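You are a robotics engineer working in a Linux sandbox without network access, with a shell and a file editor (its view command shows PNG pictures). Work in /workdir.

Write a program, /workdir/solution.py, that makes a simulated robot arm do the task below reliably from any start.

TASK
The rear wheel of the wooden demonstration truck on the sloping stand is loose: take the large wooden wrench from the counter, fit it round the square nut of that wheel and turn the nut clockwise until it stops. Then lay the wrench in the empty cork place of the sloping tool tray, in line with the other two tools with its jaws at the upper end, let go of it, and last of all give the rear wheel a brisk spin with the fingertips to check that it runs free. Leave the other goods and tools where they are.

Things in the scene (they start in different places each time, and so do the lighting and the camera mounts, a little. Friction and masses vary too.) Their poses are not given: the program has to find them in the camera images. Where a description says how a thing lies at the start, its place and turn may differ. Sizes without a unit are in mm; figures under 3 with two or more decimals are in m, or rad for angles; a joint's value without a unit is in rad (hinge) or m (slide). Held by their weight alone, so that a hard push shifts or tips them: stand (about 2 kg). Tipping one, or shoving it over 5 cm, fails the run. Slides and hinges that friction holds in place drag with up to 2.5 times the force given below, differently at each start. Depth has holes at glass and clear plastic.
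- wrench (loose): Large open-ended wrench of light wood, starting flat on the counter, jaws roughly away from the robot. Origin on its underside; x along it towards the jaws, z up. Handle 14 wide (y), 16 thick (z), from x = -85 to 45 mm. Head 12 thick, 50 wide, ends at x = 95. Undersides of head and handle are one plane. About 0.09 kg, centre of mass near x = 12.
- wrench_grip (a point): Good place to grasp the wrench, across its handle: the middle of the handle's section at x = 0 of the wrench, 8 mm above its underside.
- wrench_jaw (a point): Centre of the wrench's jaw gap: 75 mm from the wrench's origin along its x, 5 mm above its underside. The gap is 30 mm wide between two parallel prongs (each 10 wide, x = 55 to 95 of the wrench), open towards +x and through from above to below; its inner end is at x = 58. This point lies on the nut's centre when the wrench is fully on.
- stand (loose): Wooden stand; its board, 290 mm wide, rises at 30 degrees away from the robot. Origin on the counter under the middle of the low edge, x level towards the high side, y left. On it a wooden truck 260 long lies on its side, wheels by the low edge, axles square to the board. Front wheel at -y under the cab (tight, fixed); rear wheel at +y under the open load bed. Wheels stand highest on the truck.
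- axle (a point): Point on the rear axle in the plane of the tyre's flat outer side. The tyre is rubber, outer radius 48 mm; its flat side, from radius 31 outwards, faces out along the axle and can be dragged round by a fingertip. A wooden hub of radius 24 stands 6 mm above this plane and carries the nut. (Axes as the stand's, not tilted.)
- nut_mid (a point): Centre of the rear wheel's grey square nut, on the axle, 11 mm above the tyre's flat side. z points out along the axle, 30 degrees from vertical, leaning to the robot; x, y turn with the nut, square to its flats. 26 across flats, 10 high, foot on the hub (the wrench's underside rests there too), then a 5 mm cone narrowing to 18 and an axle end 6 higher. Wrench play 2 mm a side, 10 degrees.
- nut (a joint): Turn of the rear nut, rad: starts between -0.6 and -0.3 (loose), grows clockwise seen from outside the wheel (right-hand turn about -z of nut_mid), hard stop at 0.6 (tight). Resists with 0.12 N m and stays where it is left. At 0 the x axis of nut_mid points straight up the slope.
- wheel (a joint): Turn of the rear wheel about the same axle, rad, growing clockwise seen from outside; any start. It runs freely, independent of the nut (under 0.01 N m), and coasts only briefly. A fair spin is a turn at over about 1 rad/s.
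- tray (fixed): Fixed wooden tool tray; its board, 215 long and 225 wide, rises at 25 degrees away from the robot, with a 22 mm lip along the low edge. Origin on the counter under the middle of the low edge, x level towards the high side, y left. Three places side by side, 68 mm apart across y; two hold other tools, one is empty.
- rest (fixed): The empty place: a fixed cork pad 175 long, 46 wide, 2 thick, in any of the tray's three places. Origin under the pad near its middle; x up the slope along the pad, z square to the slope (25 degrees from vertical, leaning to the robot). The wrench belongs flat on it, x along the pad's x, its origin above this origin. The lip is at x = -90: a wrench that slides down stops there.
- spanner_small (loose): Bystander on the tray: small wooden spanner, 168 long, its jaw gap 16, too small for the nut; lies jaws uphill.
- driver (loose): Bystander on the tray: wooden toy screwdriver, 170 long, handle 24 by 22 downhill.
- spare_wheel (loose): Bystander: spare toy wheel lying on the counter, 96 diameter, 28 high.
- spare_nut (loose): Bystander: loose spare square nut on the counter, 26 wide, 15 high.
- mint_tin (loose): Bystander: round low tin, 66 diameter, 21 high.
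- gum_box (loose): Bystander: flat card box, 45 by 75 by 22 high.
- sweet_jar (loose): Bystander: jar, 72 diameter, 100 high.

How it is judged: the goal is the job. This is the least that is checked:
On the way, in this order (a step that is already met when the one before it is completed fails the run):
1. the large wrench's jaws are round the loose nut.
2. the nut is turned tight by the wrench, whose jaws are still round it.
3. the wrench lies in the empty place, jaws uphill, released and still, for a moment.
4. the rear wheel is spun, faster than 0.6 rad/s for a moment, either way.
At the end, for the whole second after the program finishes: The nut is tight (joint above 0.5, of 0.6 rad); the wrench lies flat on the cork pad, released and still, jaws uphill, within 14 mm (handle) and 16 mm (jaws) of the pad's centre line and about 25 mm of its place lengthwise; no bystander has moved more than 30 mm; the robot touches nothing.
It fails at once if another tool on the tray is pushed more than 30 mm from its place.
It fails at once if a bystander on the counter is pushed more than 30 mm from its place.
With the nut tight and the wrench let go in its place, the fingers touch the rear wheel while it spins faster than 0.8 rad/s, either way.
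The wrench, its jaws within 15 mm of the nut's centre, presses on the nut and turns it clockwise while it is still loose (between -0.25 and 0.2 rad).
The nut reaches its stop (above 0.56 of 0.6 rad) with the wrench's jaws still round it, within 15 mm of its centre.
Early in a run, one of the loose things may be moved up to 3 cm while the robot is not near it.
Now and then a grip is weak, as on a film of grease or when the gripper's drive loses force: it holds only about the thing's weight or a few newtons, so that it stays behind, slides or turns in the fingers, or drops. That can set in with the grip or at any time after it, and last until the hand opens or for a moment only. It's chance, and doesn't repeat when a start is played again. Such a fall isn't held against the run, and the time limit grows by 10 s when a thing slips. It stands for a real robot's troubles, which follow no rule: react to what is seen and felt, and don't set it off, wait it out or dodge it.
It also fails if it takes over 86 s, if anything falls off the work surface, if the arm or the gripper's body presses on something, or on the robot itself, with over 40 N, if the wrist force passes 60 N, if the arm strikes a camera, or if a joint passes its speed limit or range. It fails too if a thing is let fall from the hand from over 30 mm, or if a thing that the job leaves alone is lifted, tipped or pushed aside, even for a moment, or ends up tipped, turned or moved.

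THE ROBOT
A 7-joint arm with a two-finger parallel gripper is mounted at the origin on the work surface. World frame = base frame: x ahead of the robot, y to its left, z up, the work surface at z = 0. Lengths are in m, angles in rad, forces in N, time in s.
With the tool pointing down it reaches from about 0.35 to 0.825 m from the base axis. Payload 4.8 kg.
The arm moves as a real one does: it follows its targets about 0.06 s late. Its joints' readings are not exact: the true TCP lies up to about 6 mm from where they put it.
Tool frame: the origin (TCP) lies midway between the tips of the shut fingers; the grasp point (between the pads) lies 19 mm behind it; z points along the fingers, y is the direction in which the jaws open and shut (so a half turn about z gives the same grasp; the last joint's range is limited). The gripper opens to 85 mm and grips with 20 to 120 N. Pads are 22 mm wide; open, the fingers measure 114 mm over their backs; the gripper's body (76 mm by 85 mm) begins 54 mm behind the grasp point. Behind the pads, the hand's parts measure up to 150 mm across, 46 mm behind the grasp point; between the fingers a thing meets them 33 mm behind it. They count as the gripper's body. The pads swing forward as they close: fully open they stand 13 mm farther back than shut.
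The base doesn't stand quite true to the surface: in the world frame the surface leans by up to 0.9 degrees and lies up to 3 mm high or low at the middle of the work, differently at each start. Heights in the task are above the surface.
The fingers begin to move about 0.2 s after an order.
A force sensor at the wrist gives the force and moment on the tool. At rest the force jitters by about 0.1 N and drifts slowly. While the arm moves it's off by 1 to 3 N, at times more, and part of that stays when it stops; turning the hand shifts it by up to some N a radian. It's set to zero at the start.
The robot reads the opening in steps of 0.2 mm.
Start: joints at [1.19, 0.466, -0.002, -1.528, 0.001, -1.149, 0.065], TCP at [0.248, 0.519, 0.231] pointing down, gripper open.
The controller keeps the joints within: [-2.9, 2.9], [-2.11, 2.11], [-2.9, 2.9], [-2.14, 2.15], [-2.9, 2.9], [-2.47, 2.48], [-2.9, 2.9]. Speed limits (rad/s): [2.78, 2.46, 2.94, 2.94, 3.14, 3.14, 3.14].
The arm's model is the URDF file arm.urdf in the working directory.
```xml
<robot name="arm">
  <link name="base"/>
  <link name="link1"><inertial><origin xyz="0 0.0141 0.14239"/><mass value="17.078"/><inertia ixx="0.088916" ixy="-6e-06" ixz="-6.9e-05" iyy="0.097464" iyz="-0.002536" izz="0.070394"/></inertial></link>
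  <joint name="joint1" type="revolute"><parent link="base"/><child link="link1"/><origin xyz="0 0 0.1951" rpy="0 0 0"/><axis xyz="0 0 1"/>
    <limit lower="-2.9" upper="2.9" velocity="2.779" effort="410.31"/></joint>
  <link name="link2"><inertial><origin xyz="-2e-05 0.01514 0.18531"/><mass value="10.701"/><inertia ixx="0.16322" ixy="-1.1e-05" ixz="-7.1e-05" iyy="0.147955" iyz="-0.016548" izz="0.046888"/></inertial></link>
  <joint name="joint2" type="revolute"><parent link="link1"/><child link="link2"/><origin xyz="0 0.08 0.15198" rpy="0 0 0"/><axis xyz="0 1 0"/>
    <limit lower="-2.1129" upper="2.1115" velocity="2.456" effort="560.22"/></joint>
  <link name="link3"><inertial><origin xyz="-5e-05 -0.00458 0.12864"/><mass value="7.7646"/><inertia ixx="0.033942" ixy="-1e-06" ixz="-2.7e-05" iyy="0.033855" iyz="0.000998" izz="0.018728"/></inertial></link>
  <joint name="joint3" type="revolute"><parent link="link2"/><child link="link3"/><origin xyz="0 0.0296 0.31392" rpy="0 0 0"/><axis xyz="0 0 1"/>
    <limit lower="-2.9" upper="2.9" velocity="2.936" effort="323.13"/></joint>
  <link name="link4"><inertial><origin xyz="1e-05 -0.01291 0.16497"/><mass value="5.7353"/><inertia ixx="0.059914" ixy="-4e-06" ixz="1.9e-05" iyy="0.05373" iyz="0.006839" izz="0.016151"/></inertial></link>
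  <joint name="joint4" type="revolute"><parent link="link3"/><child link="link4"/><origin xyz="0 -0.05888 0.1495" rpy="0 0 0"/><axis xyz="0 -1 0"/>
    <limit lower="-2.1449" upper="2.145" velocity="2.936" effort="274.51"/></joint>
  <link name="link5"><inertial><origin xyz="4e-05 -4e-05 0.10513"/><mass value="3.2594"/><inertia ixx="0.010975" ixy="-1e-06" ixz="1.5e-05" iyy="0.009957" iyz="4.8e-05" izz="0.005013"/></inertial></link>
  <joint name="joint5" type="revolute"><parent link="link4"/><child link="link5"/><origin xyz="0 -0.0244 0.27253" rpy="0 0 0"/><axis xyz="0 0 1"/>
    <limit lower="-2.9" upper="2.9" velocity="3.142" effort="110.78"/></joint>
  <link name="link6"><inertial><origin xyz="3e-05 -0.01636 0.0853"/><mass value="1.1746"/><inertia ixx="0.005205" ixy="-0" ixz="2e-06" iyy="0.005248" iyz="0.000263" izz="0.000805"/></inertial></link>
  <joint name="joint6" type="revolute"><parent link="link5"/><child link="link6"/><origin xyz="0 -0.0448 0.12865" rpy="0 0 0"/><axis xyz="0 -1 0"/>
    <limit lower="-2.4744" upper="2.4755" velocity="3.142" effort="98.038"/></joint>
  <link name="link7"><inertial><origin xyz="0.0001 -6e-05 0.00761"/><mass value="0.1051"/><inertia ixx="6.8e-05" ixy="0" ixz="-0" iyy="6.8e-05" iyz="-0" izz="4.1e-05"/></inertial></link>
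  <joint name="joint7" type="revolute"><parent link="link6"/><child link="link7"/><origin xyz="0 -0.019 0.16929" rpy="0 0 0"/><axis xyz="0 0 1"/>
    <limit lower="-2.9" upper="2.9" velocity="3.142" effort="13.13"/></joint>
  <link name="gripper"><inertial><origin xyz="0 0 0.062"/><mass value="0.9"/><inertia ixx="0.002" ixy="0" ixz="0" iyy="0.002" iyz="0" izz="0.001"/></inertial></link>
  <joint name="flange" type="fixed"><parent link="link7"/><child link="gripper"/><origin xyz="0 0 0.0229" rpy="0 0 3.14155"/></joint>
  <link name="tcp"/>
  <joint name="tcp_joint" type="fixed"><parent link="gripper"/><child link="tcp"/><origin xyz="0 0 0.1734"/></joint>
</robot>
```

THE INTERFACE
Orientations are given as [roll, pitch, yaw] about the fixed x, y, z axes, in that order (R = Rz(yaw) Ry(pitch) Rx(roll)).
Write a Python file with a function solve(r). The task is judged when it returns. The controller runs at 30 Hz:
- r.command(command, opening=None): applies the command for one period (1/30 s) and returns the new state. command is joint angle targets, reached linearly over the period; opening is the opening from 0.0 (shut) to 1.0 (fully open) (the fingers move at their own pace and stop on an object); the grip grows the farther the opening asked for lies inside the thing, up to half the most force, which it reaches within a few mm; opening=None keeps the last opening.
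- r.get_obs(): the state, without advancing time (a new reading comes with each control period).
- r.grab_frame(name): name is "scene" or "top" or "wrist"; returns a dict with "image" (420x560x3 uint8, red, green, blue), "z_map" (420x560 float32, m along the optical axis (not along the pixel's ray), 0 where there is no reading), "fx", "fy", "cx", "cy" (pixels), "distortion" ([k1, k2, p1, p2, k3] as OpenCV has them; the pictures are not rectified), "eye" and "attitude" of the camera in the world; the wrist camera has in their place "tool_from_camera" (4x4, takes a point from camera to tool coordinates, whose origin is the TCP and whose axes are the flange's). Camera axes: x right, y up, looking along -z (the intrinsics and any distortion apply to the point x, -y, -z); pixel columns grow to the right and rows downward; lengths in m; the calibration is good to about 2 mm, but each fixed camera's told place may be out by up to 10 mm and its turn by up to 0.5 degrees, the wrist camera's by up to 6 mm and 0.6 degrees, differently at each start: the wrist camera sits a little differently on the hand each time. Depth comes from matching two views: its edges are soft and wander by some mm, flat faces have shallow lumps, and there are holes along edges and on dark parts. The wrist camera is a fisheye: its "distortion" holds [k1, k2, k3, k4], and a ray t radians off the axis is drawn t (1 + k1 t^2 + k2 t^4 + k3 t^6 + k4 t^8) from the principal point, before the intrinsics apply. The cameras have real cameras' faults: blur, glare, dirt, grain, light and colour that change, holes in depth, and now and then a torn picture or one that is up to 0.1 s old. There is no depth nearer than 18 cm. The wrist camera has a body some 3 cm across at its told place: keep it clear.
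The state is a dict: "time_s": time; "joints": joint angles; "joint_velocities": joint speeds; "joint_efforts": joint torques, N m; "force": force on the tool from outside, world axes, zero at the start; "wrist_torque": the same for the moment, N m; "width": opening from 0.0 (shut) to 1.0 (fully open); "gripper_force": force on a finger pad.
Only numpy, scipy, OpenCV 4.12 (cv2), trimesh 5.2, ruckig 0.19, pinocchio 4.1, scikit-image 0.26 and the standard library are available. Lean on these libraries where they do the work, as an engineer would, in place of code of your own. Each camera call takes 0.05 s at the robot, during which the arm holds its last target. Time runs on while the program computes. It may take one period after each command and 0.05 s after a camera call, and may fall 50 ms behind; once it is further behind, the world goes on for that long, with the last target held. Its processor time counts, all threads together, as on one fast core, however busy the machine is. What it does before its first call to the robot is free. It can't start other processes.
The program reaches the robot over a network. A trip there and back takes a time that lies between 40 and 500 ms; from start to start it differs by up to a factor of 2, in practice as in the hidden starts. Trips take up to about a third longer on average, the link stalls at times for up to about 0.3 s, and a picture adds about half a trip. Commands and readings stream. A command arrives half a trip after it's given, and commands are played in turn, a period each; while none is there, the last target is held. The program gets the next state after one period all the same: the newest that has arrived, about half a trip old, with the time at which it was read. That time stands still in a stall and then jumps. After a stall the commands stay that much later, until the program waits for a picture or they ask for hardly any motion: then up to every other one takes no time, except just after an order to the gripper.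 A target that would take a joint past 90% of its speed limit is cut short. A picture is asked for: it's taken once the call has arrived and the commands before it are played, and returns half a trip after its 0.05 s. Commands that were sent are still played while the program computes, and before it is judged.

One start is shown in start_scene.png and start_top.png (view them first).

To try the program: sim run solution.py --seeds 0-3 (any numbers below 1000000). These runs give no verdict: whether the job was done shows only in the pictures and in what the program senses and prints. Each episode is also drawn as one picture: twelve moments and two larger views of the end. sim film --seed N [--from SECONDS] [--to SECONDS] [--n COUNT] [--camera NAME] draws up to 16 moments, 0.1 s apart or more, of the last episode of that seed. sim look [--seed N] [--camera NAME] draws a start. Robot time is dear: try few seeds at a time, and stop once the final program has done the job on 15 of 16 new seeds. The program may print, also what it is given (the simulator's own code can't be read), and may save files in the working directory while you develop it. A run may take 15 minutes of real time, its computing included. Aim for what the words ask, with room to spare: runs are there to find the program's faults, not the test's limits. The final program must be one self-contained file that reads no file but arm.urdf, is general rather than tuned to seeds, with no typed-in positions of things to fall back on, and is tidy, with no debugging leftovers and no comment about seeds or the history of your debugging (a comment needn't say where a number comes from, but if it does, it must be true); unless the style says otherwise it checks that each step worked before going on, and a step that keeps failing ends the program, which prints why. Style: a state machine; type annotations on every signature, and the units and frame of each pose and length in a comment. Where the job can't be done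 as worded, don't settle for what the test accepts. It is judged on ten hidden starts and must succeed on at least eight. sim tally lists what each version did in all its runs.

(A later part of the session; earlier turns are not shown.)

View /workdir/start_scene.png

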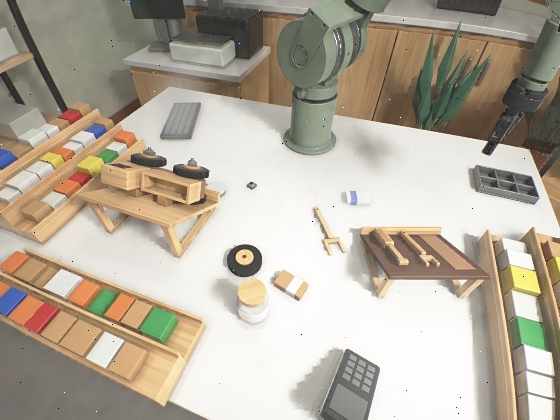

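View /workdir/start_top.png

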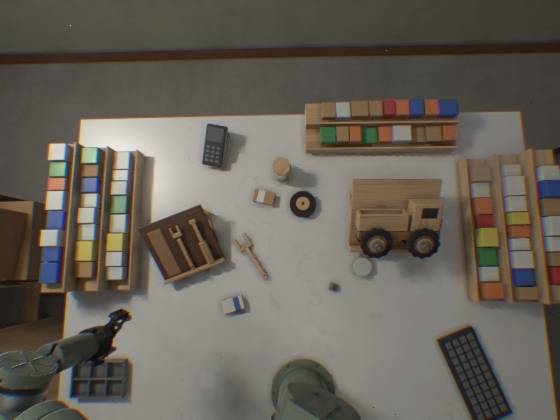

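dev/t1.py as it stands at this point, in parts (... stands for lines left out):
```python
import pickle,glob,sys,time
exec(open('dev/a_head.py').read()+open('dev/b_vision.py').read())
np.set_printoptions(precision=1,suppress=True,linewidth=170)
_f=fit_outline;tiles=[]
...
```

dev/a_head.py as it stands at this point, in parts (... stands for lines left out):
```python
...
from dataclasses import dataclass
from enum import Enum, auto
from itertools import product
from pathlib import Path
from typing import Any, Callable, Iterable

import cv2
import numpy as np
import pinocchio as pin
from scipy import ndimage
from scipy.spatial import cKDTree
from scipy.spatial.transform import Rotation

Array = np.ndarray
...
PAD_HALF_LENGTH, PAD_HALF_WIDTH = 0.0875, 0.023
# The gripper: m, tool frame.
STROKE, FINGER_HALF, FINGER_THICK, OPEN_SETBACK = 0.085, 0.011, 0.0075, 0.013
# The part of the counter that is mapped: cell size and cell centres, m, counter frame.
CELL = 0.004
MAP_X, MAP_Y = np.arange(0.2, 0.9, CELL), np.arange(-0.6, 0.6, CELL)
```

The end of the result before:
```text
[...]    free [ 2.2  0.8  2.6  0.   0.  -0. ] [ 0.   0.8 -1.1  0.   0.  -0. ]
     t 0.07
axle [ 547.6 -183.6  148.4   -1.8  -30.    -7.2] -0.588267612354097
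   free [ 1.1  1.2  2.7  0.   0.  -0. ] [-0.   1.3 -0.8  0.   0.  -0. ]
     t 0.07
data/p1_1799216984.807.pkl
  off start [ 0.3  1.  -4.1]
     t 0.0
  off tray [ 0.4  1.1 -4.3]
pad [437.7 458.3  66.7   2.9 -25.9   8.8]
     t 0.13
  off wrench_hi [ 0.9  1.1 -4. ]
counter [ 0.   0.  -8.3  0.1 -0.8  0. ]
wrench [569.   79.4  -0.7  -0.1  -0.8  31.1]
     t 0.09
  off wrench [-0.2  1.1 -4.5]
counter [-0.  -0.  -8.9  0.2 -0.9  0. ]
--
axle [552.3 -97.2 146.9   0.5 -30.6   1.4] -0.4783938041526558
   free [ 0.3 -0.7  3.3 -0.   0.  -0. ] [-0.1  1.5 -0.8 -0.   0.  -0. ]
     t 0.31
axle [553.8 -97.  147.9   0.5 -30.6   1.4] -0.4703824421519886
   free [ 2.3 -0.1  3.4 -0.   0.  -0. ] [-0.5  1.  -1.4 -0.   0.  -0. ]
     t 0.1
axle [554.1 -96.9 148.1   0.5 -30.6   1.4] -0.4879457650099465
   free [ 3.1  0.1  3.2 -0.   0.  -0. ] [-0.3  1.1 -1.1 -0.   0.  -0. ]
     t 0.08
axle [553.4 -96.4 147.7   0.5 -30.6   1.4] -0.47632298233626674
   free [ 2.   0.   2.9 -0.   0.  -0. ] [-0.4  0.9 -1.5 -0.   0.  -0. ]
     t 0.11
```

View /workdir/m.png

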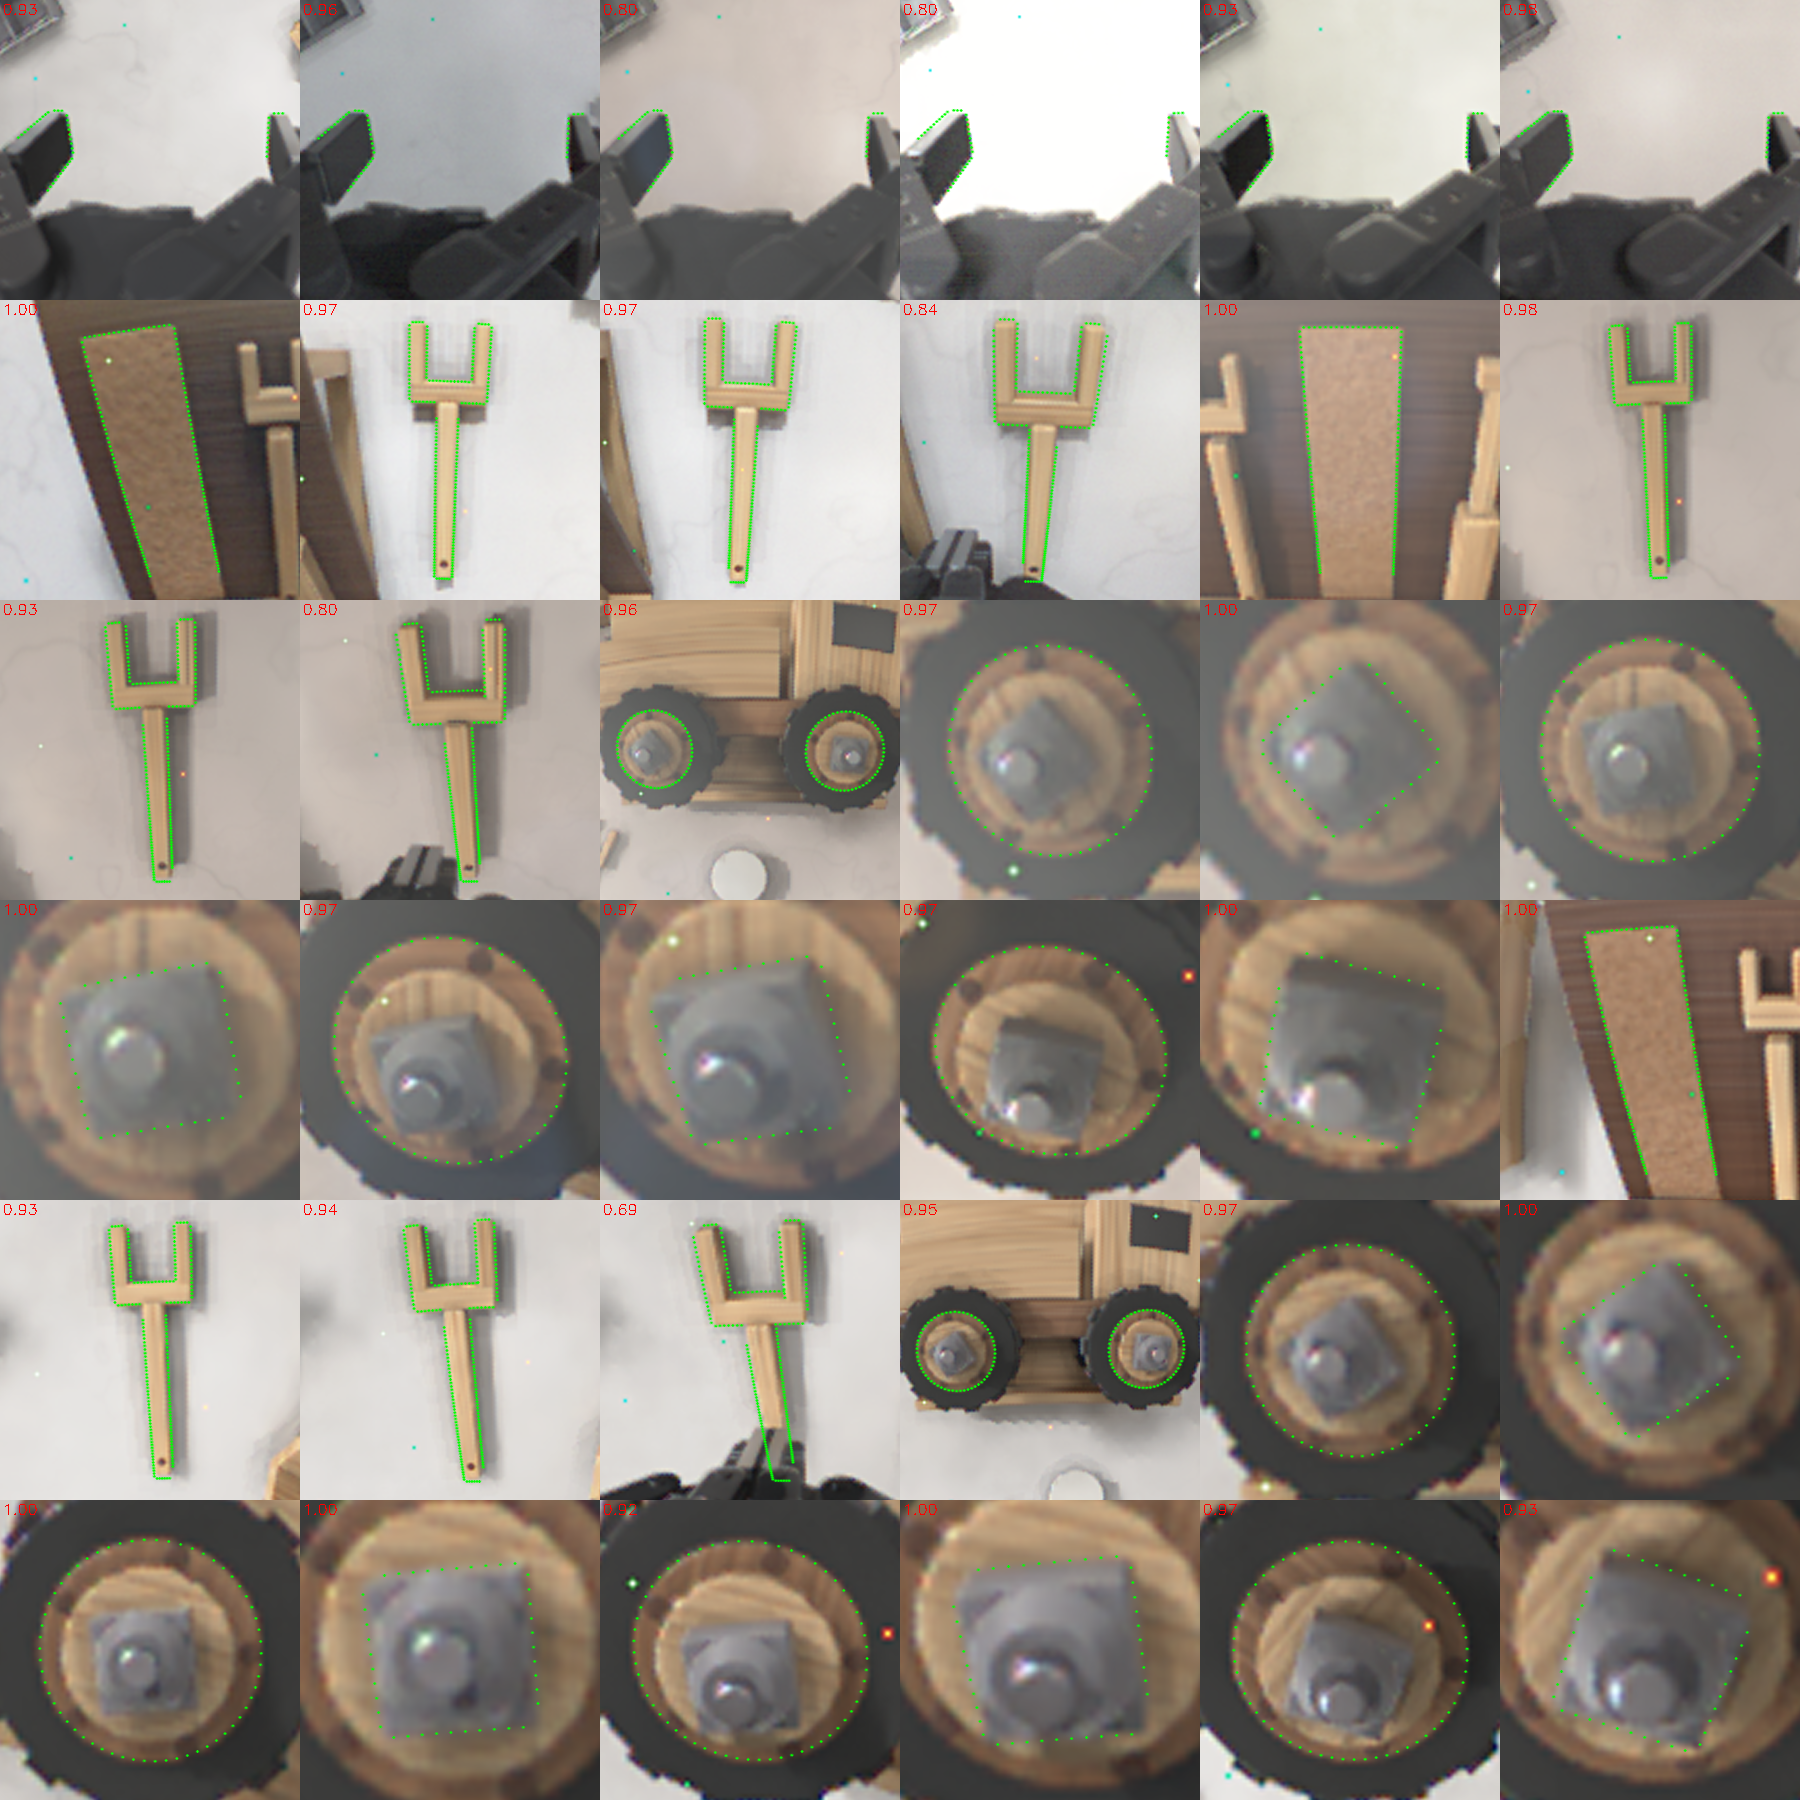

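```bash
cd /workdir; python3 - <<'E'
s=open('dev/b_vision.py').read()
s=s.replace('''def spot_wrench(view: View, support: Pose, xs: Array, ys: Array, yaws: Array) -> Pose:
    """Rough pose (world) of the wrench lying flat in the x-y plane of `support` (world), searched
    over a grid (m) and the turns `yaws` (rad) in that plane."""
    plane = support @ shift(z=HEAD_TOP)
    warmth = view.unwarp(view.warmth(), plane, xs, ys)
    height = view.unwarp(view.heights(support), plane, xs, ys)
    wood = np.clip((warmth - np.median(warmth[abs(height) < 0.004])) / 0.1, 0, 1) * ~(height > 0.035)
    score, pose = match(wood, xs, ys, lambda x, y: contrast(wrench_mask(x, y), wrench_mask(x, y, 0.012)),
                        0.115, yaws)
    demand(score > 0.35, "the wrench is not to be seen")
    return support @ pose


def fit_lying_wrench(view: View, wrench: Pose) -> Pose:
    """Refine the pose (world) of the lying wrench within the plane it lies in."""
    outline = wrench_outline(apply(inv(wrench), view.eye), HANDLE_END)
    pose, share = fit_outline(view, view.warmth(), wrench, outline, (0.008, 0.008, 0, 0, 0, 0.1), (6, 4, 2, 2))
    demand(share > 0.55, "the wrench's outline does not fit the picture")
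    return pose
''','''def wrench_template(x: Array, y: Array) -> Array:
    """The wrench's footprint against what lies round it; x, y in m, wrench frame."""
    return contrast(wrench_mask(x, y), wrench_mask(x, y, 0.012))


def spot_wrench(view: View, counter: Pose) -> Pose:
    """Rough pose (world) of the wrench, lying flat anywhere on the counter."""
    plane = counter @ shift(z=HEAD_TOP)
    warmth = view.unwarp(view.warmth(), plane, MAP_X, MAP_Y)
    height = view.unwarp(view.heights(counter), plane, MAP_X, MAP_Y)
    wood = np.clip((warmth - np.median(warmth[abs(height) < 0.004])) / 0.1, 0, 1)
    wood[height > 0.035] = 0.2 * wood[height > 0.035]
    score, pose = match(wood, MAP_X, MAP_Y, wrench_template, 0.115, span(np.pi, 0.1))
    demand(score > 0.35, "the wrench is not to be seen on the counter")
    return counter @ pose


def find_wrench_near(view: View, guess: Pose) -> Pose:
    """Pose (world) of the wrench lying in the plane of a guessed pose, up to 4 cm from it.

    It is warmer than the counter and lighter than the tray, so both are tried.
    """
    xs, ys, fits = span(0.15, 0.0025), span(0.11, 0.0025), []
    for layer in (view.warmth(), view.brightness()):
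        flat = view.unwarp(layer, guess @ shift(z=HEAD_TOP), xs, ys)
        wrench = guess @ match(flat, xs, ys, wrench_template, 0.115, span(0.4, 0.05), 0.04)[1]
        outline = wrench_outline(apply(inv(wrench), view.eye), HANDLE_END)
        fits.append(fit_outline(view, layer, wrench, outline, (0.005, 0.005, 0, 0, 0, 0.08), (5, 3, 2, 2)))
        if fits[-1][1] > 0.7:
            break
    wrench, share = max(fits, key=lambda fit: fit[1])
    demand(share > 0.5, "the wrench's outline does not fit the picture")
    return wrench


def find_held_wrench(view: View, guess: Pose, grip_x: float) -> Pose:
    """Pose (world) of the wrench in the fingers, which hold it at `grip_x` (m, wrench frame)."""
    pivot = shift(grip_x, 0, HANDLE_TOP / 2)
    outline = wrench_outline(apply(inv(guess), view.eye), grip_x + 0.015)
    outline[:, 0] -= pivot[:3, 3]
    fits = [fit_outline(view, layer, guess @ pivot, outline, (0.003, 0.001, 0.001, 0.003, 0.02, 0.015), (7, 4, 2, 2))
            for layer in (view.warmth(), view.brightness())]
    held, share = max(fits, key=lambda fit: fit[1])
    demand(share > 0.5, "the wrench is not where the fingers took it")
    return held @ inv(pivot)
''')
s=s.replace('''def find_axle(view: View, axle: Pose) -> Pose:
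    """Refine the axle frame (world) from a wrist picture that has depth on both wheels."""''','''def find_axle(view: View, axle: Pose) -> Pose:
    """Refine the axle frame (world) from a wrist picture of both wheels, with depth on the rear one."""''')
s=s.replace('''def finger_offset(''','''def wheel_pattern(view: View, axle: Pose) -> Array:
    """The rear wheel's markings round several circles on hub, rim and tread: (circle, angle)."""
    angles = np.linspace(0, 2 * np.pi, 180, endpoint=False)
    circles = [(0.021, HUB_TOP), (0.0265, 0.0), (0.0285, 0.0), (TYRE_RADIUS, -0.002)]  # radius, height
    points = np.array([np.c_[r * np.cos(angles), r * np.sin(angles), 0 * angles + z] for r, z in circles])
    pattern = np.log(sample(view.brightness(), view.project(apply(axle, points))) + 0.05)
    pattern -= ndimage.gaussian_filter1d(pattern, 5, axis=1, mode="wrap")
    return pattern / np.linalg.norm(pattern, axis=1, keepdims=True)


def wheel_turn(before: Array, after: Array) -> float:
    """The clockwise turn (rad, within half a turn) that best takes one wheel pattern to another."""
    steps = before.shape[1]
    likeness = [(np.roll(after, step, axis=1) * before).sum() for step in range(steps)]
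    return float((np.argmax(likeness) * 2 * np.pi / steps + np.pi) % (2 * np.pi) - np.pi)


def finger_offset(''')
open('dev/b_vision.py','w').write(s)
s=open('dev/a_head.py').read()
s=s.replace("from scipy.spatial import cKDTree\n","").replace("from pathlib import Path\n","")
open('dev/a_head.py','w').write(s)
E
cat > dev/c_arm.py <<'E'
# ------------------------------------------------------------------------------------ the arm

PERIOD = 1 / 30
ELBOW_SWING = -1.0  # rad, joint 3: the elbow is held out sideways, which lets the hand come nearer the base
JOINT_LIMITS = np.array([2.9, 2.11, 2.9, 2.14, 2.9, 2.47, 2.9])  # rad, either way
JOINT_SPEED, JOINT_ACCELERATION = 1.5, 5.0  # rad/s and rad/s^2, the most that is planned
BUMP_FORCE = 25.0  # N; a free move that meets this much is given up

Path = Callable[[float], Pose]  # the tool's pose (world) as a number runs from 0 to 1


def ease(progress: Array) -> Array:
    """Minimum-jerk progress from 0 to 1. Its peak speed is 1.875, its peak acceleration 5.8."""
    return progress ** 3 * (10 - 15 * progress + 6 * progress ** 2)


def straight(start: Pose, end: Pose) -> Path:
    """The straight path between two poses (world)."""
    twist = np.r_[(inv(start) @ end)[:3, 3], pin.log3(start[:3, :3].T @ end[:3, :3])]
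    return lambda progress: start @ nudge(progress * twist)


class Arm:
    """Kinematics, moves and senses of the robot."""

    def __init__(self, robot: Any) -> None:
        self.robot = robot
        self.model = pin.buildModelFromUrdf("arm.urdf")
        self.data = self.model.createData()
        self.tcp = self.model.getFrameId("tcp")
        self.camera_error = np.zeros(3)  # m, tool frame: the wrist camera's told place less its true one
        self.state = robot.get_obs()
        self.target = np.array(self.state["joints"])  # rad, the last joint target sent

    def pose_at(self, joints: Array) -> Pose:
        """The tool in the world at the given joint angles (rad)."""
        pin.framesForwardKinematics(self.model, self.data, np.asarray(joints))
        return self.data.oMf[self.tcp].homogeneous.copy()

    @property
    def aim(self) -> Pose:
        """The tool in the world, as last ordered."""
        return self.pose_at(self.target)

    @property
    def pose(self) -> Pose:
        """The tool in the world, as last read."""
        return self.pose_at(self.state["joints"])

    @property
    def gap(self) -> float:
        """The distance between the pads, m."""
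        return self.state["width"] * STROKE

    def joints_for(self, pose: Pose, near: Array | None = None, margin: float = 0.01) -> Array:
        """Joint angles (rad) for a tool pose (world), at least `margin` (rad) inside their limits.
        They continue from `near`, or else have the elbow up and swung out."""
        bearing = np.arctan2(pose[1, 3], pose[0, 3])
        joints = np.array([bearing + 0.6, 0.8, ELBOW_SWING, -1.6, 0.8, -1.0, -0.8]) if near is None else near.copy()
        free = [0, 1, 3, 4, 5, 6]
        for _ in range(60):
            now = self.pose_at(joints)
            error = np.r_[pose[:3, 3] - now[:3, 3], pin.log3(pose[:3, :3] @ now[:3, :3].T)]
            if abs(error).max() < 1e-6:
                break
            jacobian = pin.computeFrameJacobian(self.model, self.data, joints, self.tcp,
                                                pin.LOCAL_WORLD_ALIGNED)[:, free]
            step = jacobian.T @ np.linalg.solve(jacobian @ jacobian.T + 1e-5 * np.eye(6), error)
            joints[free] += step * min(1.0, 0.3 / abs(step).max())
        if near is None:
            joints[6] = (joints[6] + np.pi) % (2 * np.pi) - np.pi
        demand(abs(error).max() < 1e-4 and (abs(joints) < JOINT_LIMITS - margin).all(), "a pose is out of reach")
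        return joints

    def reaches(self, poses: Iterable[Pose]) -> bool:
        """Whether all the tool poses (world) can be reached with room to spare."""
        try:
            return all(self.joints_for(pose, margin=0.06)[5] < -0.25 for pose in poses)
        except StepFailed:
            return False

    def send(self, joints: Array, opening: float | None = None) -> None:
        """One control period; `opening` is the gap to ask of the fingers, m."""
        self.target = joints
        self.state = self.robot.command(joints, None if opening is None else opening / STROKE)

    def hold(self, seconds: float) -> None:
        """Stay put."""
        for _ in range(round(seconds / PERIOD)):
            self.send(self.target)

    def settle(self) -> None:
        """Wait until the readings show the arm at rest on its target."""
        for _ in range(30):
            self.send(self.target)
            if abs(self.state["joints"] - self.target).max() < 0.006 and abs(self.state["joint_velocities"]).max() < 0.008:
                break

    def order_gap(self, gap: float) -> None:
        """Order the fingers to a gap (m) without waiting for them."""
        self.send(self.target, gap)

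    def set_gap(self, gap: float) -> None:
        """Order the fingers to a gap (m) and wait until they are there or have stopped on something."""
        self.order_gap(gap)
        start, gaps = self.state["time_s"], {}
        while self.state["time_s"] < start + 2.0 and abs(self.gap - gap) > 0.001:
            self.send(self.target)
            gaps[self.state["time_s"]] = self.gap
            if self.state["time_s"] > start + 0.7 and np.ptp(list(gaps.values())[-5:]) < 0.0003:
                break

    def trace(self, path: Path, count: int = 41) -> Array:
        """Joint angles (count, 7; rad) at even steps along a path that begins at the present target."""
        rows = [self.target]
        for progress in np.linspace(0, 1, count)[1:]:
            rows.append(self.joints_for(path(progress), rows[-1]))
        return np.array(rows)

    def play(self, rows: Array, seconds: float) -> None:
        """Run smoothly through joint angles (n, 7; rad), in `seconds` or as the joints allow."""
        travel = abs(np.diff(rows, axis=0)).max() * (len(rows) - 1)
        seconds = max(seconds, 1.875 * travel / JOINT_SPEED, np.sqrt(5.8 * travel / JOINT_ACCELERATION))
        count = int(np.ceil(seconds / PERIOD))
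        limit = np.linalg.norm(self.state["force"]) + BUMP_FORCE
        for joints in CubicSpline(np.linspace(0, 1, len(rows)), rows)(ease(np.arange(1, count + 1) / count)):
            self.send(joints)
            demand(np.linalg.norm(self.state["force"]) < limit, "the hand bumped into something")

    def swing(self, pose: Pose) -> None:
        """Move to a tool pose (world) straight in joint space; for use above everything."""
        self.play(np.array([self.target, self.joints_for(pose)]), 0.3)

    def glide(self, pose: Pose, acceleration: float = 1.5) -> None:
        """Move to a tool pose (world) in a straight line; `acceleration` in m/s^2."""
        distance = np.linalg.norm(pose[:3, 3] - self.aim[:3, 3])
        self.play(self.trace(straight(self.aim, pose)), max(0.2, np.sqrt(5.8 * distance / acceleration)))

    def creep(self, path: Path, seconds: float, done: Callable[[], bool]) -> float | None:
        """Follow a path at the pace of `seconds` for all of it, until `done`, and return how far
        along it (0 to 1) the arm was then, or None if it never was. The orders slow down when they
        get ahead of the readings, so a slow link does not drive the arm far into a contact."""
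        rows = self.trace(path)
        spline = CubicSpline(np.linspace(0, 1, len(rows)), rows)
        marks = np.linspace(0, 1, 401)
        expected = spline(marks) + self.state["joints"] - self.target
        sent, pace, waited = 0.0, 0.0, 0.0
        while waited < 0.3:
            reached = marks[np.linalg.norm(expected - self.state["joints"], axis=1).argmin()]
            if done():
                return float(reached)
            lead = (sent - reached) * seconds
            pace += 0.3 * (np.clip((0.45 - lead) / 0.2, 0.2, 1.0) - pace)
            waited += PERIOD * (sent == 1.0)
            sent = min(1.0, sent + pace * PERIOD / seconds)
            self.send(spline(sent))
        return None

    def touch(self, pose: Pose, speed: float, force: float) -> Pose | None:
        """Creep at `speed` (m/s) towards a tool pose (world) until something pushes back with
        `force` (N). Returns the tool pose (world) read at that moment, or None if nothing did."""
        self.settle()
        way = pose[:3, 3] - self.aim[:3, 3]
        length, idle = np.linalg.norm(way), np.array(self.state["force"])
        felt = self.creep(straight(self.aim, pose), length / speed,
                          lambda: (idle - self.state["force"]) @ way / length > force)
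        return None if felt is None else self.pose

    def moment_about(self, axis: Pose) -> float:
        """The outside moment on the tool about the z axis of a pose (world), N m."""
        sensor = apply(self.pose, np.array([0, 0, -SENSOR_SETBACK]))
        return float(axis[:3, 2] @ (self.state["wrist_torque"] + np.cross(sensor - axis[:3, 3], self.state["force"])))

    def look(self, name: str = "wrist") -> View:
        """A picture, taken with the arm at rest."""
        if name != "wrist":
            frame = self.robot.grab_frame(name)
            camera = shift(*frame["eye"])
            camera[:3, :3] = Rotation.from_euler("xyz", frame["attitude"]).as_matrix()
            return View(name, frame, camera)
        self.hold(0.2)
        frame = self.robot.grab_frame(name)
        self.state = self.robot.get_obs()
        return View(name, frame, self.pose @ shift(*-self.camera_error) @ frame["tool_from_camera"])


E
cat > dev/d_job.py <<'E'
# ----------------------------------------------------------------------------- choosing a grasp

TRAVEL_HEIGHT = 0.24  # m over the counter: with the TCP this high, hand and wrench clear everything
READY_GAP = 0.032  # m between the pads on the way to the handle and away from it
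TIP_CLEARANCE = 0.002  # m from the lowest fingertip corner to what the wrench lies on
HOVER = shift(-0.03, 0, 0.03)  # m, wrench frame: from seated on the nut to where both can be seen
DOWN = turn("x", np.pi)  # a tool pointing down the z axis of a frame, its camera to the +x side


def hand_pose(x: float, pitch: float) -> Pose:
    """The tool in the frame of a plane, with its lowest fingertip corner at (x, 0, 0) (m) and the
    hand leaning towards +x by `pitch` (rad)."""
    return shift(x, 0, FINGER_HALF * abs(np.sin(pitch))) @ turn("y", pitch) @ DOWN


def hand_points() -> Array:
    """Points on the outside of the hand at READY_GAP and of its camera (n, 3; m, tool frame)."""
    half = READY_GAP / 2
    sections = [(0.0, 0.011, half + 0.008), (0.018, 0.011, half + 0.01), (0.037, 0.014, half + 0.018),
                (0.052, 0.019, half + 0.034), (0.073, 0.019, 0.059), (0.09, 0.016, 0.067), (0.105, 0.016, 0.066),
                (0.073, 0.038, 0.03), (0.1, 0.038, 0.043), (0.135, 0.04, 0.043), (0.175, 0.045, 0.045),
                (0.21, 0.05, 0.05)]  # distance behind the TCP, half size in x, half size in y
    points = [(i * x, j * y, -behind) for behind, x, y in sections for i, j in product((-1, 0, 1), repeat=2)]
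    return np.vstack([points, np.array(CAMERA_PLACE) + 0.02 * np.array(list(product((-1, 1), repeat=3)))])


def clearance(grasp: Pose, obstacles: Array) -> float:
    """The least distance (m) from the hand, coming down onto a grasp, to the obstacles' tops
    (n, 3; m) and all beneath them. Both are in the wrench frame."""
    apart = apply(grasp, hand_points())[:, None] - obstacles
    apart[..., 2] = np.maximum(apart[..., 2], 0)
    return float(np.linalg.norm(apart, axis=2).min(initial=1.0))


def on_nut(axle: Pose, angle: float, lift: float = 0.0) -> Pose:
    """The wrench (world) round the nut, turned clockwise by `angle` (rad), `lift` (m) off the hub."""
    return axle @ turn("z", -angle) @ shift(-JAW_X - 0.001, 0, HUB_TOP + lift)


def free_place(counter: Pose, obstacles: Array) -> Pose:
    """The wrench pose (world) on the counter, in easy reach and pointing away from the robot, that
    is farthest from the obstacles (n, 3; m, world). Tall ones count as nearer."""
    tops = apply(inv(counter), obstacles)[::3]
    places = [turn("z", bearing) @ shift(reach) for bearing, reach in product(span(0.5, 0.05), (0.42, 0.47, 0.52))]

    def room(place: Pose) -> float:
        """Distance from the wrench's axis to the nearest obstacle, m."""
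        x, y, z = apply(inv(place), tops).T
        return float((np.hypot(x - np.clip(x, HANDLE_END, HEAD_END), y) - 0.5 * np.minimum(z, 0.1)).min())

    return counter @ max(places, key=room)


# ------------------------------------------------------------------------------------ the job

class State(Enum):
    SURVEY = auto()
    FIND_PAD = auto()
    FIND_WRENCH = auto()
    GRASP = auto()
    SET_DOWN = auto()
    FIND_NUT = auto()
    FIT = auto()
    TIGHTEN = auto()
    LAY = auto()
    CHECK_LAY = auto()
    SPIN = auto()
    DONE = auto()


class Job:
    """The state machine. Each state's method does one step, checks it and names the next state."""

    TRIES = 4  # failures of one step that end the program

    def __init__(self, robot: Any) -> None:
        self.arm = Arm(robot)
        # Poses in the world, filled in as the things are found.
        self.counter = self.tray = self.pad = self.axle = np.eye(4)
        self.wrench = np.eye(4)  # where the wrench lies, or is to be put back if the grip fails
        self.obstacles = np.zeros((0, 3))  # m, world: tops of everything but the wrench
        self.grasp = np.eye(4)  # the tool in the wrench frame
        self.held_gap = 0.0  # m between the pads when they took the wrench
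        self.nut = 0.0  # rad, clockwise from up the slope
        self.holding = self.tight = False
        self.failures: Counter[State] = Counter()

    def run(self) -> None:
        """Step through the states until the job is done or one of them keeps failing."""
        steps: dict[State, tuple[Callable[[], State], State]] = {  # the step, and where a failure leads
            State.SURVEY: (self.survey, State.SURVEY),
            State.FIND_PAD: (self.find_pad, State.FIND_PAD),
            State.FIND_WRENCH: (self.find_wrench, State.FIND_WRENCH),
            State.GRASP: (self.take_wrench, State.SET_DOWN),
            State.SET_DOWN: (self.set_down, State.SET_DOWN),
            State.FIND_NUT: (self.find_nut, State.FIND_NUT),
            State.FIT: (self.fit, State.FIND_NUT),
            State.TIGHTEN: (self.tighten, State.FIND_NUT),
            State.LAY: (self.lay, State.SET_DOWN),
            State.CHECK_LAY: (self.check_lay, State.FIND_WRENCH),
            State.SPIN: (self.spin, State.SPIN),
        }
        state = State.SURVEY
        while state is not State.DONE:
            step, fallback = steps[state]
            try:
                state = step()
            except StepFailed as failure:
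                self.failures[state] += 1
                self.say(f"{state.name} failed: {failure}")
                if self.failures[state] >= self.TRIES:
                    self.say(f"giving up, as {state.name} keeps failing")
                    return
                state = State.SET_DOWN if isinstance(failure, GripLost) else fallback
        self.say("done: the nut is tight, the wrench is in its place and the wheel runs free")

    def say(self, news: str) -> None:
        """Print a line with the time."""
        print(f"{self.arm.state['time_s']:5.1f} s  {news}")

    # ---- moves and checks that several states share

    def raised(self, pose: Pose) -> Pose:
        """A tool pose (world) moved straight up to travel height, if it is lower."""
        return shift(z=max(0.0, TRAVEL_HEIGHT - (inv(self.counter) @ pose)[2, 3])) @ pose

    def travel(self, pose: Pose) -> None:
        """Go to a tool pose (world): up to travel height, across, and down."""
        for move, stop in ((self.arm.glide, self.raised(self.arm.aim)), (self.arm.swing, self.raised(pose)),
                           (self.arm.glide, pose)):
            if not np.allclose(stop, self.arm.aim, atol=0.002):
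                move(stop)

    def viewpoint(self, eye: Array, yaw: float) -> Pose:
        """The upright tool pose (world) that puts the wrist camera at `eye` (m, world), on the side
        of the hand that `yaw` (rad, world) points to."""
        return shift(*eye) @ turn("z", yaw) @ DOWN @ shift(*-np.array(CAMERA_PLACE))

    def see(self, find: Callable[[View], Found]) -> Found:
        """What `find` makes of a wrist picture, with a second picture in case the first was bad."""
        try:
            return find(self.arm.look())
        except StepFailed:
            return find(self.arm.look())

    def grip_is_firm(self) -> bool:
        """Whether the fingers are still as far apart as when they took the wrench."""
        return abs(self.arm.gap - self.held_gap) < 0.002

    def check_grip(self) -> View:
        """Measure the grasp anew; raises GripLost if the wrench has moved much. Returns the picture."""
        try:
            view, wrench = self.see(lambda view: (
                view, find_held_wrench(view, self.arm.pose @ inv(self.grasp), self.grasp[0, 3])))
        except StepFailed as failure:
            raise GripLost(str(failure)) from failure
        grasp = inv(wrench) @ self.arm.pose
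        if not self.grip_is_firm() or angle_between(grasp, self.grasp) > 0.08 or grasp[2, 3] > 0.014:
            raise GripLost("the wrench has slipped in the fingers")
        self.grasp = grasp
        return view

    def look_at_truck(self) -> None:
        """Look at both wheels from far enough to have depth, and update the axle frame."""
        level = self.axle @ turn("y", STAND_SLOPE)
        self.travel(self.viewpoint(apply(level, np.array([-0.08, 0.025, 0.25])), heading(level)))
        self.axle = self.see(lambda view: find_axle(view, self.axle))

    def look_at_nut(self) -> None:
        """From close by, update the grasp, the axle's place and the nut's angle."""
        view = self.check_grip()
        wrench = self.arm.pose @ inv(self.grasp)
        self.axle = centre_axle(view, self.axle, wrench)
        self.nut = nut_angle(view, self.axle, wrench)

    def choose_grasp(self) -> tuple[Pose, bool]:
        """A grasp (the tool in the wrench frame) that clears the things round the wrench, and whether
        the rest of the job can be reached with it. If not, it only serves to move the wrench."""
        tops = apply(inv(self.wrench), self.obstacles)
        tops = tops[(tops[:, 2] > 0.009) & (np.hypot(tops[:, 0] - 0.04, tops[:, 1]) < 0.2)]
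        to_come = [self.pad, self.pad @ shift(z=0.06)]
        if not self.tight:
            to_come += [on_nut(self.axle, angle) @ HOVER for angle in (-0.6, 0.0, NUT_STOP)]
            to_come += [on_nut(self.axle, NUT_STOP + PLAY + 0.2)]
        pick_up = [self.wrench, self.wrench @ shift(z=0.14)]
        for x, pitch in product((0.008, -0.007, -0.022), np.radians((15, 20, 10, 25, 30, 35))):
            grasp = shift(z=TIP_CLEARANCE) @ hand_pose(x, pitch)
            if clearance(grasp, tops) > 0.009 and self.arm.reaches(pose @ grasp for pose in pick_up + to_come):
                return grasp, True
        grasps = [shift(z=TIP_CLEARANCE) @ hand_pose(x, pitch)
                  for x, pitch in product((0.008, -0.015, -0.04, -0.065), np.radians((0, 12, -12, 24, -24)))]
        rated = [(min(clearance(grasp, tops), 0.012), grasp) for grasp in grasps
                 if self.arm.reaches(pose @ grasp for pose in pick_up)]
        room, grasp = max(rated, key=lambda entry: entry[0], default=(0.0, self.grasp))
        demand(room > 0.003, "the hand cannot get at the wrench")
        return grasp, False

    def put(self, place: Pose, above: float, force: float) -> bool:
        """Lower the wrench onto a place (wrench pose, world), feeling for it from `above` (m) until
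        it pushes back with `force` (N); then let go and back away. Returns whether it was felt."""
        self.arm.glide(place @ shift(z=above) @ self.grasp, 0.7)
        felt = self.arm.touch(place @ shift(z=-0.004) @ self.grasp, 0.008, force)
        if felt is not None:
            self.arm.glide(felt)
        self.arm.set_gap(READY_GAP)
        self.holding = False
        self.arm.glide(place @ shift(z=0.07) @ self.grasp)
        return felt is not None

    # ---- the states

    def survey(self) -> State:
        """Find the things roughly from above, and the wrist camera's true place from the fingers."""
        self.arm.camera_error += self.see(lambda view: finger_offset(view, self.arm.pose))
        view = self.arm.look("top")
        self.counter = find_counter(view)
        height, colour = height_map(view, self.counter)
        self.tray = spot_tray(self.counter, height)
        self.axle = spot_axle(self.counter, height, colour)
        self.wrench = spot_wrench(view, self.counter)
        self.arm.order_gap(READY_GAP)
        return State.FIND_PAD

    def find_pad(self) -> State:
        """Find the empty place in the tray; each new try looks from another side, against glare."""
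        aside = (0.0, -0.07, 0.07, 0.0)[self.failures[State.FIND_PAD]]
        self.arm.swing(self.viewpoint(apply(self.tray, np.array([0.09, aside, 0.31])), heading(self.tray)))
        self.pad = self.see(lambda view: find_pad(view, self.tray))
        return State.FIND_WRENCH

    def find_wrench(self) -> State:
        """Find the wrench and map what stands round it. New tries look where it may have fallen."""
        guesses = (self.wrench, self.axle @ shift(-0.12), self.pad @ shift(-0.05, -0.15), self.axle @ shift(0, 0.2))
        x, y = guesses[self.failures[State.FIND_WRENCH]][:2, 3]
        for _ in range(2):
            bearing, reach = np.arctan2(y, x), np.clip(np.hypot(x, y) + 0.04, 0.42, 0.75)
            self.travel(self.viewpoint(np.array([reach * np.cos(bearing), reach * np.sin(bearing), 0.42]), bearing))
            view = self.arm.look()
            self.counter = find_counter(view)
            try:
                self.wrench = find_wrench_near(view, spot_wrench(view, self.counter))
            except StepFailed:
                if not self.tight:
                    raise
                self.wrench = find_wrench_near(view, self.pad)
            if np.hypot(*self.wrench[:2, 3] - (x, y)) < 0.1:
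                break
            x, y = self.wrench[:2, 3]
        height, _ = height_map(view, self.counter)
        rows, columns = np.nonzero(height > 0.009)
        tops = apply(self.counter, np.c_[MAP_X[rows], MAP_Y[columns], height[rows, columns]])
        x, y, z = apply(inv(self.wrench), tops).T
        self.obstacles = tops[~(wrench_mask(x, y, 0.012) & (z < 0.025))]
        return State.GRASP

    def take_wrench(self) -> State:
        """Take the wrench by its handle, with the fingertips just clear of what it lies on."""
        grasp, fit_for_job = self.choose_grasp()
        if (inv(self.wrench) @ self.arm.aim)[2, 3] > 0.14:
            self.arm.swing(self.wrench @ shift(z=0.14) @ grasp)
        self.arm.glide(self.wrench @ shift(z=0.07) @ grasp)
        planned, self.wrench = self.wrench, self.see(lambda view: find_wrench_near(view, self.wrench))
        if np.linalg.norm(self.wrench[:3, 3] - planned[:3, 3]) > 0.006 or angle_between(self.wrench, planned) > 0.06:
            self.say("the wrench has been moved")
            return State.GRASP
        self.arm.glide(self.wrench @ shift(z=0.005) @ grasp, 0.8)
        felt = self.arm.touch(self.wrench @ shift(z=-0.009) @ grasp, 0.006, 2.5)
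        demand(felt is not None, "the fingertips did not find the surface")
        self.wrench = self.wrench @ shift(z=(inv(self.wrench) @ felt)[2, 3] + TIP_CLEARANCE - grasp[2, 3])
        self.arm.glide(self.wrench @ grasp)
        self.arm.set_gap(0.0)
        demand(abs(self.arm.gap - 2 * HANDLE_HALF) < 0.004, "the fingers did not close on the handle")
        self.grasp, self.held_gap, self.holding = grasp, self.arm.gap, True
        self.arm.glide(self.wrench @ shift(z=0.035) @ grasp, 0.7)
        self.check_grip()
        if not fit_for_job:
            self.say("moving the wrench to where it can be taken better")
            self.wrench = free_place(self.counter, self.obstacles)
            return State.SET_DOWN
        return State.LAY if self.tight else State.FIND_NUT

    def set_down(self) -> State:
        """Put the wrench down, if it is still in the hand, so that it can be taken afresh."""
        if self.holding and self.arm.gap > HANDLE_HALF:
            above = self.wrench @ shift(z=0.06) @ self.grasp
            if np.linalg.norm(above[:2, 3] - self.arm.aim[:2, 3]) > 0.03:
                self.travel(above)
            if self.arm.gap > HANDLE_HALF:
                self.put(self.wrench, 0.015, 8.0)
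        self.arm.set_gap(READY_GAP)
        self.holding = False
        return State.FIND_WRENCH

    def find_nut(self) -> State:
        """Carry the wrench to the truck, and find the rear axle and the nut's angle."""
        self.look_at_truck()
        view = self.check_grip()
        self.nut = nut_angle(view, self.axle, self.arm.pose @ inv(self.grasp))
        return State.FIT

    def fit(self) -> State:
        """Line the jaws up with the nut and lower them round it until they meet the hub."""
        self.arm.glide(on_nut(self.axle, self.nut) @ HOVER @ self.grasp, 1.0)
        self.look_at_nut()
        self.arm.glide(on_nut(self.axle, self.nut, 0.024) @ self.grasp, 0.7)
        self.arm.glide(on_nut(self.axle, self.nut, 0.014) @ self.grasp, 0.4)
        felt = self.arm.touch(on_nut(self.axle, self.nut, -0.005) @ self.grasp, 0.009, 2.5)
        lift = (inv(self.axle) @ self.arm.pose @ inv(self.grasp) @ shift(JAW_X))[2, 3] - HUB_TOP
        if lift > 0.006:
            self.arm.glide(on_nut(self.axle, self.nut, 0.03) @ self.grasp, 0.7)
            raise StepFailed("the jaws came down on top of the nut")
        self.axle = self.axle @ shift(z=lift + (0.002 if felt is not None else 0.0))
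        self.arm.glide(on_nut(self.axle, self.nut) @ self.grasp)
        return State.TIGHTEN

    def tighten(self) -> State:
        """Turn the nut clockwise until it stops, take the wrench off, and look at the nut."""
        def turn_until(start: float, end: float, speed: float, moment: float) -> float | None:
            """Turn the wrench from `start` to `end` (rad) at `speed` (rad/s). Returns the angle at
            which the resistance had grown by `moment` (N m) or the grip gave way, if either happened."""
            self.arm.settle()
            limit = self.arm.moment_about(self.axle) + moment
            progress = self.arm.creep(lambda part: on_nut(self.axle, start + part * (end - start)) @ self.grasp,
                                      (end - start) / speed,
                                      lambda: self.arm.moment_about(self.axle) > limit or not self.grip_is_firm())
            return None if progress is None else start + progress * (end - start)

        def wrench_angle() -> float:
            """The wrench's clockwise turn as last ordered, rad."""
            return -heading(inv(self.axle) @ self.arm.aim @ inv(self.grasp))

        near_stop, past_stop = max(NUT_STOP + PLAY - 0.1, self.nut + 0.05), NUT_STOP + PLAY + 0.2
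        stop = turn_until(self.nut, near_stop, 0.45, 0.9)
        if stop is None:
            stop = turn_until(near_stop, past_stop, 0.08, 0.25)
        end = wrench_angle()
        slack = max(self.nut, (end if stop is None else stop) - PLAY - 0.02)
        self.arm.play(self.arm.trace(lambda part: on_nut(self.axle, end + part * (slack - end)) @ self.grasp), 0.6)
        self.arm.glide(on_nut(self.axle, slack, 0.028) @ self.grasp, 0.4)
        self.arm.glide(on_nut(self.axle, slack) @ HOVER @ self.grasp)
        self.look_at_nut()
        demand(stop is not None, "no stop was felt")
        demand(self.nut > NUT_STOP - 0.06, f"the nut stands at {self.nut:.2f} rad, short of its stop")
        self.tight = True
        self.say(f"the nut is tight, seen at {self.nut:.2f} rad")
        return State.LAY

    def lay(self) -> State:
        """Lay the wrench on the cork pad, its handle a little short of the tray's lip."""
        place = self.pad @ shift(0.003)
        above = place @ shift(z=0.06) @ self.grasp
        if np.linalg.norm(above[:3, 3] - self.arm.aim[:3, 3]) > 0.08:
            self.travel(above)
        self.check_grip()
        self.put(place, 0.007, 3.0)
        self.wrench = place
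        return State.CHECK_LAY

    def check_lay(self) -> State:
        """See that the wrench lies where it should."""
        self.wrench = self.see(lambda view: find_wrench_near(view, self.pad))
        origin, jaws = apply(inv(self.pad) @ self.wrench, np.array([[0, 0, 0], [JAW_X, 0, 0]]))
        demand(abs(origin[0]) < 0.018 and max(abs(origin[1]), abs(jaws[1])) < 0.01, "the wrench lies askew")
        self.say(f"the wrench lies {1000 * origin[0]:.0f} mm along and {1000 * origin[1]:.0f} mm across from its place")
        return State.SPIN

    def spin(self) -> State:
        """Flick the rear wheel clockwise: shut fingertips on the tyre's flat side, drawn round its
        left part and lifted off at speed."""
        radius, sweep = 0.04, 1.3  # m from the axle; rad round it, the last third while lifting off
        self.arm.glide(self.raised(self.arm.aim))
        self.arm.order_gap(0.0)
        self.look_at_truck()

        def fingertips(part: float, height: float) -> Pose:
            """The tool (world) at a part of the stroke, with the fingertips `height` (m) off the tyre."""
            angle = np.pi / 2 + 0.45 - part * sweep
            place = shift(radius * np.cos(angle), radius * np.sin(angle), height)
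            return self.axle @ place @ hand_pose(-FINGER_HALF * np.cos(pitch), pitch)

        for pitch in np.radians((15, 20, 25, 30, 35)):
            if self.arm.reaches((fingertips(0, 0.03), fingertips(1, 0))):
                break
        self.arm.glide(fingertips(0, 0.03), 1.0)
        view = self.arm.look()
        self.axle = centre_axle(view, self.axle, None)
        before = wheel_pattern(view, self.axle)
        self.arm.glide(fingertips(0, 0.006), 0.7)
        felt = self.arm.touch(fingertips(0, -0.007), 0.005, 2.5)
        if felt is None:
            self.arm.glide(fingertips(0, 0.03))
            raise StepFailed("the fingertips did not find the tyre")
        level = (inv(self.axle) @ felt)[2, 3] - (inv(self.axle) @ fingertips(0, 0))[2, 3] - 0.0003
        self.arm.glide(fingertips(0, level))
        stroke = self.arm.trace(lambda part: fingertips(part, level + 0.012 * ease(np.clip((part - 0.55) / 0.45, 0, 1))))
        self.arm.play(stroke, 0.6)
        self.arm.glide(fingertips(1, 0.03))
        self.arm.glide(fingertips(0, 0.03))
        self.arm.hold(0.4)
        turned = wheel_turn(before, wheel_pattern(self.arm.look(), self.axle))
        self.arm.glide(fingertips(0, 0.06))
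        demand(abs(turned) > 0.25, "the wheel did not turn")
        self.say(f"the wheel was spun and stands {turned:.1f} rad further round")
        return State.DONE


def solve(r: Any) -> None:
    """Do the job with the robot interface `r`."""
    cv2.setNumThreads(1)
    Job(r).run()
E
python3 - <<'E'
s=open('dev/a_head.py').read()
s=s.replace("from scipy import ndimage\n","from scipy import ndimage\nfrom scipy.interpolate import CubicSpline\n").replace("Callable, Iterable","Callable, Iterable, TypeVar").replace("inv = np","Found = TypeVar(\"Found\")\ninv = np")
s=s.replace("# The part of the counter","SENSOR_SETBACK, CAMERA_PLACE = 0.1734, (0.065, 0.024, -0.142)\n# The part of the counter")
open('dev/a_head.py','w').write(s)
E
cat > dev/e_debug.py <<'E'


import pickle as _pk, time as _tm, traceback as _tb
_solve=solve
def _six(M):return np.round(np.r_[M[:3,3]*1e3,np.degrees(pin.log3(M[:3,:3]))],1)
def solve(r):
    np.set_printoptions(suppress=True,linewidth=150)
    L=dict(log=[],frames=[],fits=[],ev=[]);G=globals()
    class P:
        def get_obs(s):return r.get_obs()
        def command(s,q,o=None):
            st=r.command(q,o);L['log'].append((np.array(q),o,st));return st
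        def grab_frame(s,n):
            f=r.grab_frame(n);L['frames'].append(dict(name=n,f=f,obs=r.get_obs()));return f
    def ev(*a):L['ev'].append((len(L['log']),r.get_obs()['time_s'],' '.join(map(str,a))))
    f0=fit_outline
    def fo(view,layer,pose,outline,*a):
        p,s=f0(view,layer,pose,outline,*a);import sys
        L['fits'].append(dict(frame=len(L['frames'])-1,cam=view.pose,who=sys._getframe(1).f_code.co_name,p0=pose,p=p,share=s,uv=view.project(apply(p,outline[:,0]))));return p,s
    G['fit_outline']=fo
    def wrap(cls,n,post):
        f=getattr(cls,n)
        def g(s,*a,**k):
            if post is None:ev('>>',n)
            o=f(s,*a,**k)
            if post:ev(n,post(s,o,*a))
            return o
        setattr(cls,n,g)
    for n in 'survey find_pad find_wrench take_wrench set_down find_nut fit tighten lay check_lay spin'.split():wrap(Job,n,None)
    wrap(Job,'check_grip',lambda s,o:(_six(s.grasp@DOWN),round(s.arm.gap*1e3,1),round(s.arm.state['gripper_force'],1)))
    wrap(Job,'choose_grasp',lambda s,o:(_six(o[0]@DOWN),o[1],round(1e3*clearance(o[0],(lambda t:t[t[:,2]>.009])(apply(inv(s.wrench),s.obstacles)))),_six(s.wrench),(s.arm.camera_error*1e3).round(1)))
    wrap(Job,'look_at_truck',lambda s,o:_six(s.axle))
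    wrap(Job,'look_at_nut',lambda s,o:(_six(s.axle),round(s.nut,3)))
    wrap(Job,'say',lambda s,o,m:m)
    wrap(Arm,'touch',lambda s,o,p,*a:None if o is None else ('short by',round(1e3*np.linalg.norm(o[:3,3]-p[:3,3]),1)))
    wrap(Arm,'creep',lambda s,o,*a:o)
    try:
        cv2.setNumThreads(1);J=Job(P());L['job']=J.__dict__;J.run()
    except Exception:_tb.print_exc();raise
    finally:
        L['job']={k:v for k,v in L['job'].items() if k not in('arm','failures')}
        n=f'/workdir/data/r_{_tm.time():.3f}.pkl';_pk.dump(L,open(n,'wb'));print(n)
        open(n[:-3]+'txt','w').write('\n'.join(f'{i} {t:.1f} {m}' for i,t,m in L['ev']).replace('array','').replace('np.float64','')+'\n')
E
cat > dev/mk.sh <<'E'
cd /workdir; cat dev/a_head.py dev/b_vision.py dev/c_arm.py dev/d_job.py > solution.py; cat solution.py dev/e_debug.py > dev/run.py
E
sh dev/mk.sh; sim run dev/run.py --seeds 2; cat data/r_*.txt
```

```text
seed 2: stopped at 13.79 s: the force at the wrist passed 60 N (13.79 s, 0.68 s of it while the program computed)
  peaks (forces smoothed over 0.04 s; joint_speed as a share of its limit): {'wrist_N': 74.65, 'joint_speed': 0.54}
  printed:
      8.4 s  GRASP failed: the hand bumped into something
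     12.3 s  the wrench has been moved
    /workdir/data/r_1799217835.381.pkl
seed 2 drawn, picture: /workdir/pics/film_10_2.png
1 run
0 0.0 >> survey
7 0.9 >> find_pad
51 2.7 >> find_wrench
81 4.0 >> take_wrench
81 4.0 choose_grasp (([ 8. ,  0. ,  4.8, -0. , 15. ,  0. ]), True, 19, ([451.7,  -6.3,  -1.5,  -0.1,  -0.2, -34.5]), ([-3.7,  1.8, -0.5]))
200 8.2 creep 0.5275
200 8.2 touch ('short by', (7.6))
204 8.4 say GRASP failed: the hand bumped into something
204 8.4 >> set_down
205 8.4 >> find_wrench
260 10.6 >> take_wrench
260 10.6 choose_grasp (([ 8. ,  0. ,  4.8, -0. , 15. ,  0. ]), True, 20, ([450.1, -12.9,  -5.4,  -0.8,   0.1, -35. ]), ([-3.7,  1.8, -0.5]))
304 12.3 say the wrench has been moved
304 12.3 >> take_wrench
304 12.3 choose_grasp (([ 8. ,  0. ,  4.8, -0. , 15. ,  0. ]), True, 33, ([452.3,  -0.6,  -5.5,  -0.8,   0.1, -34.1]), ([-3.7,  1.8, -0.5]))
```

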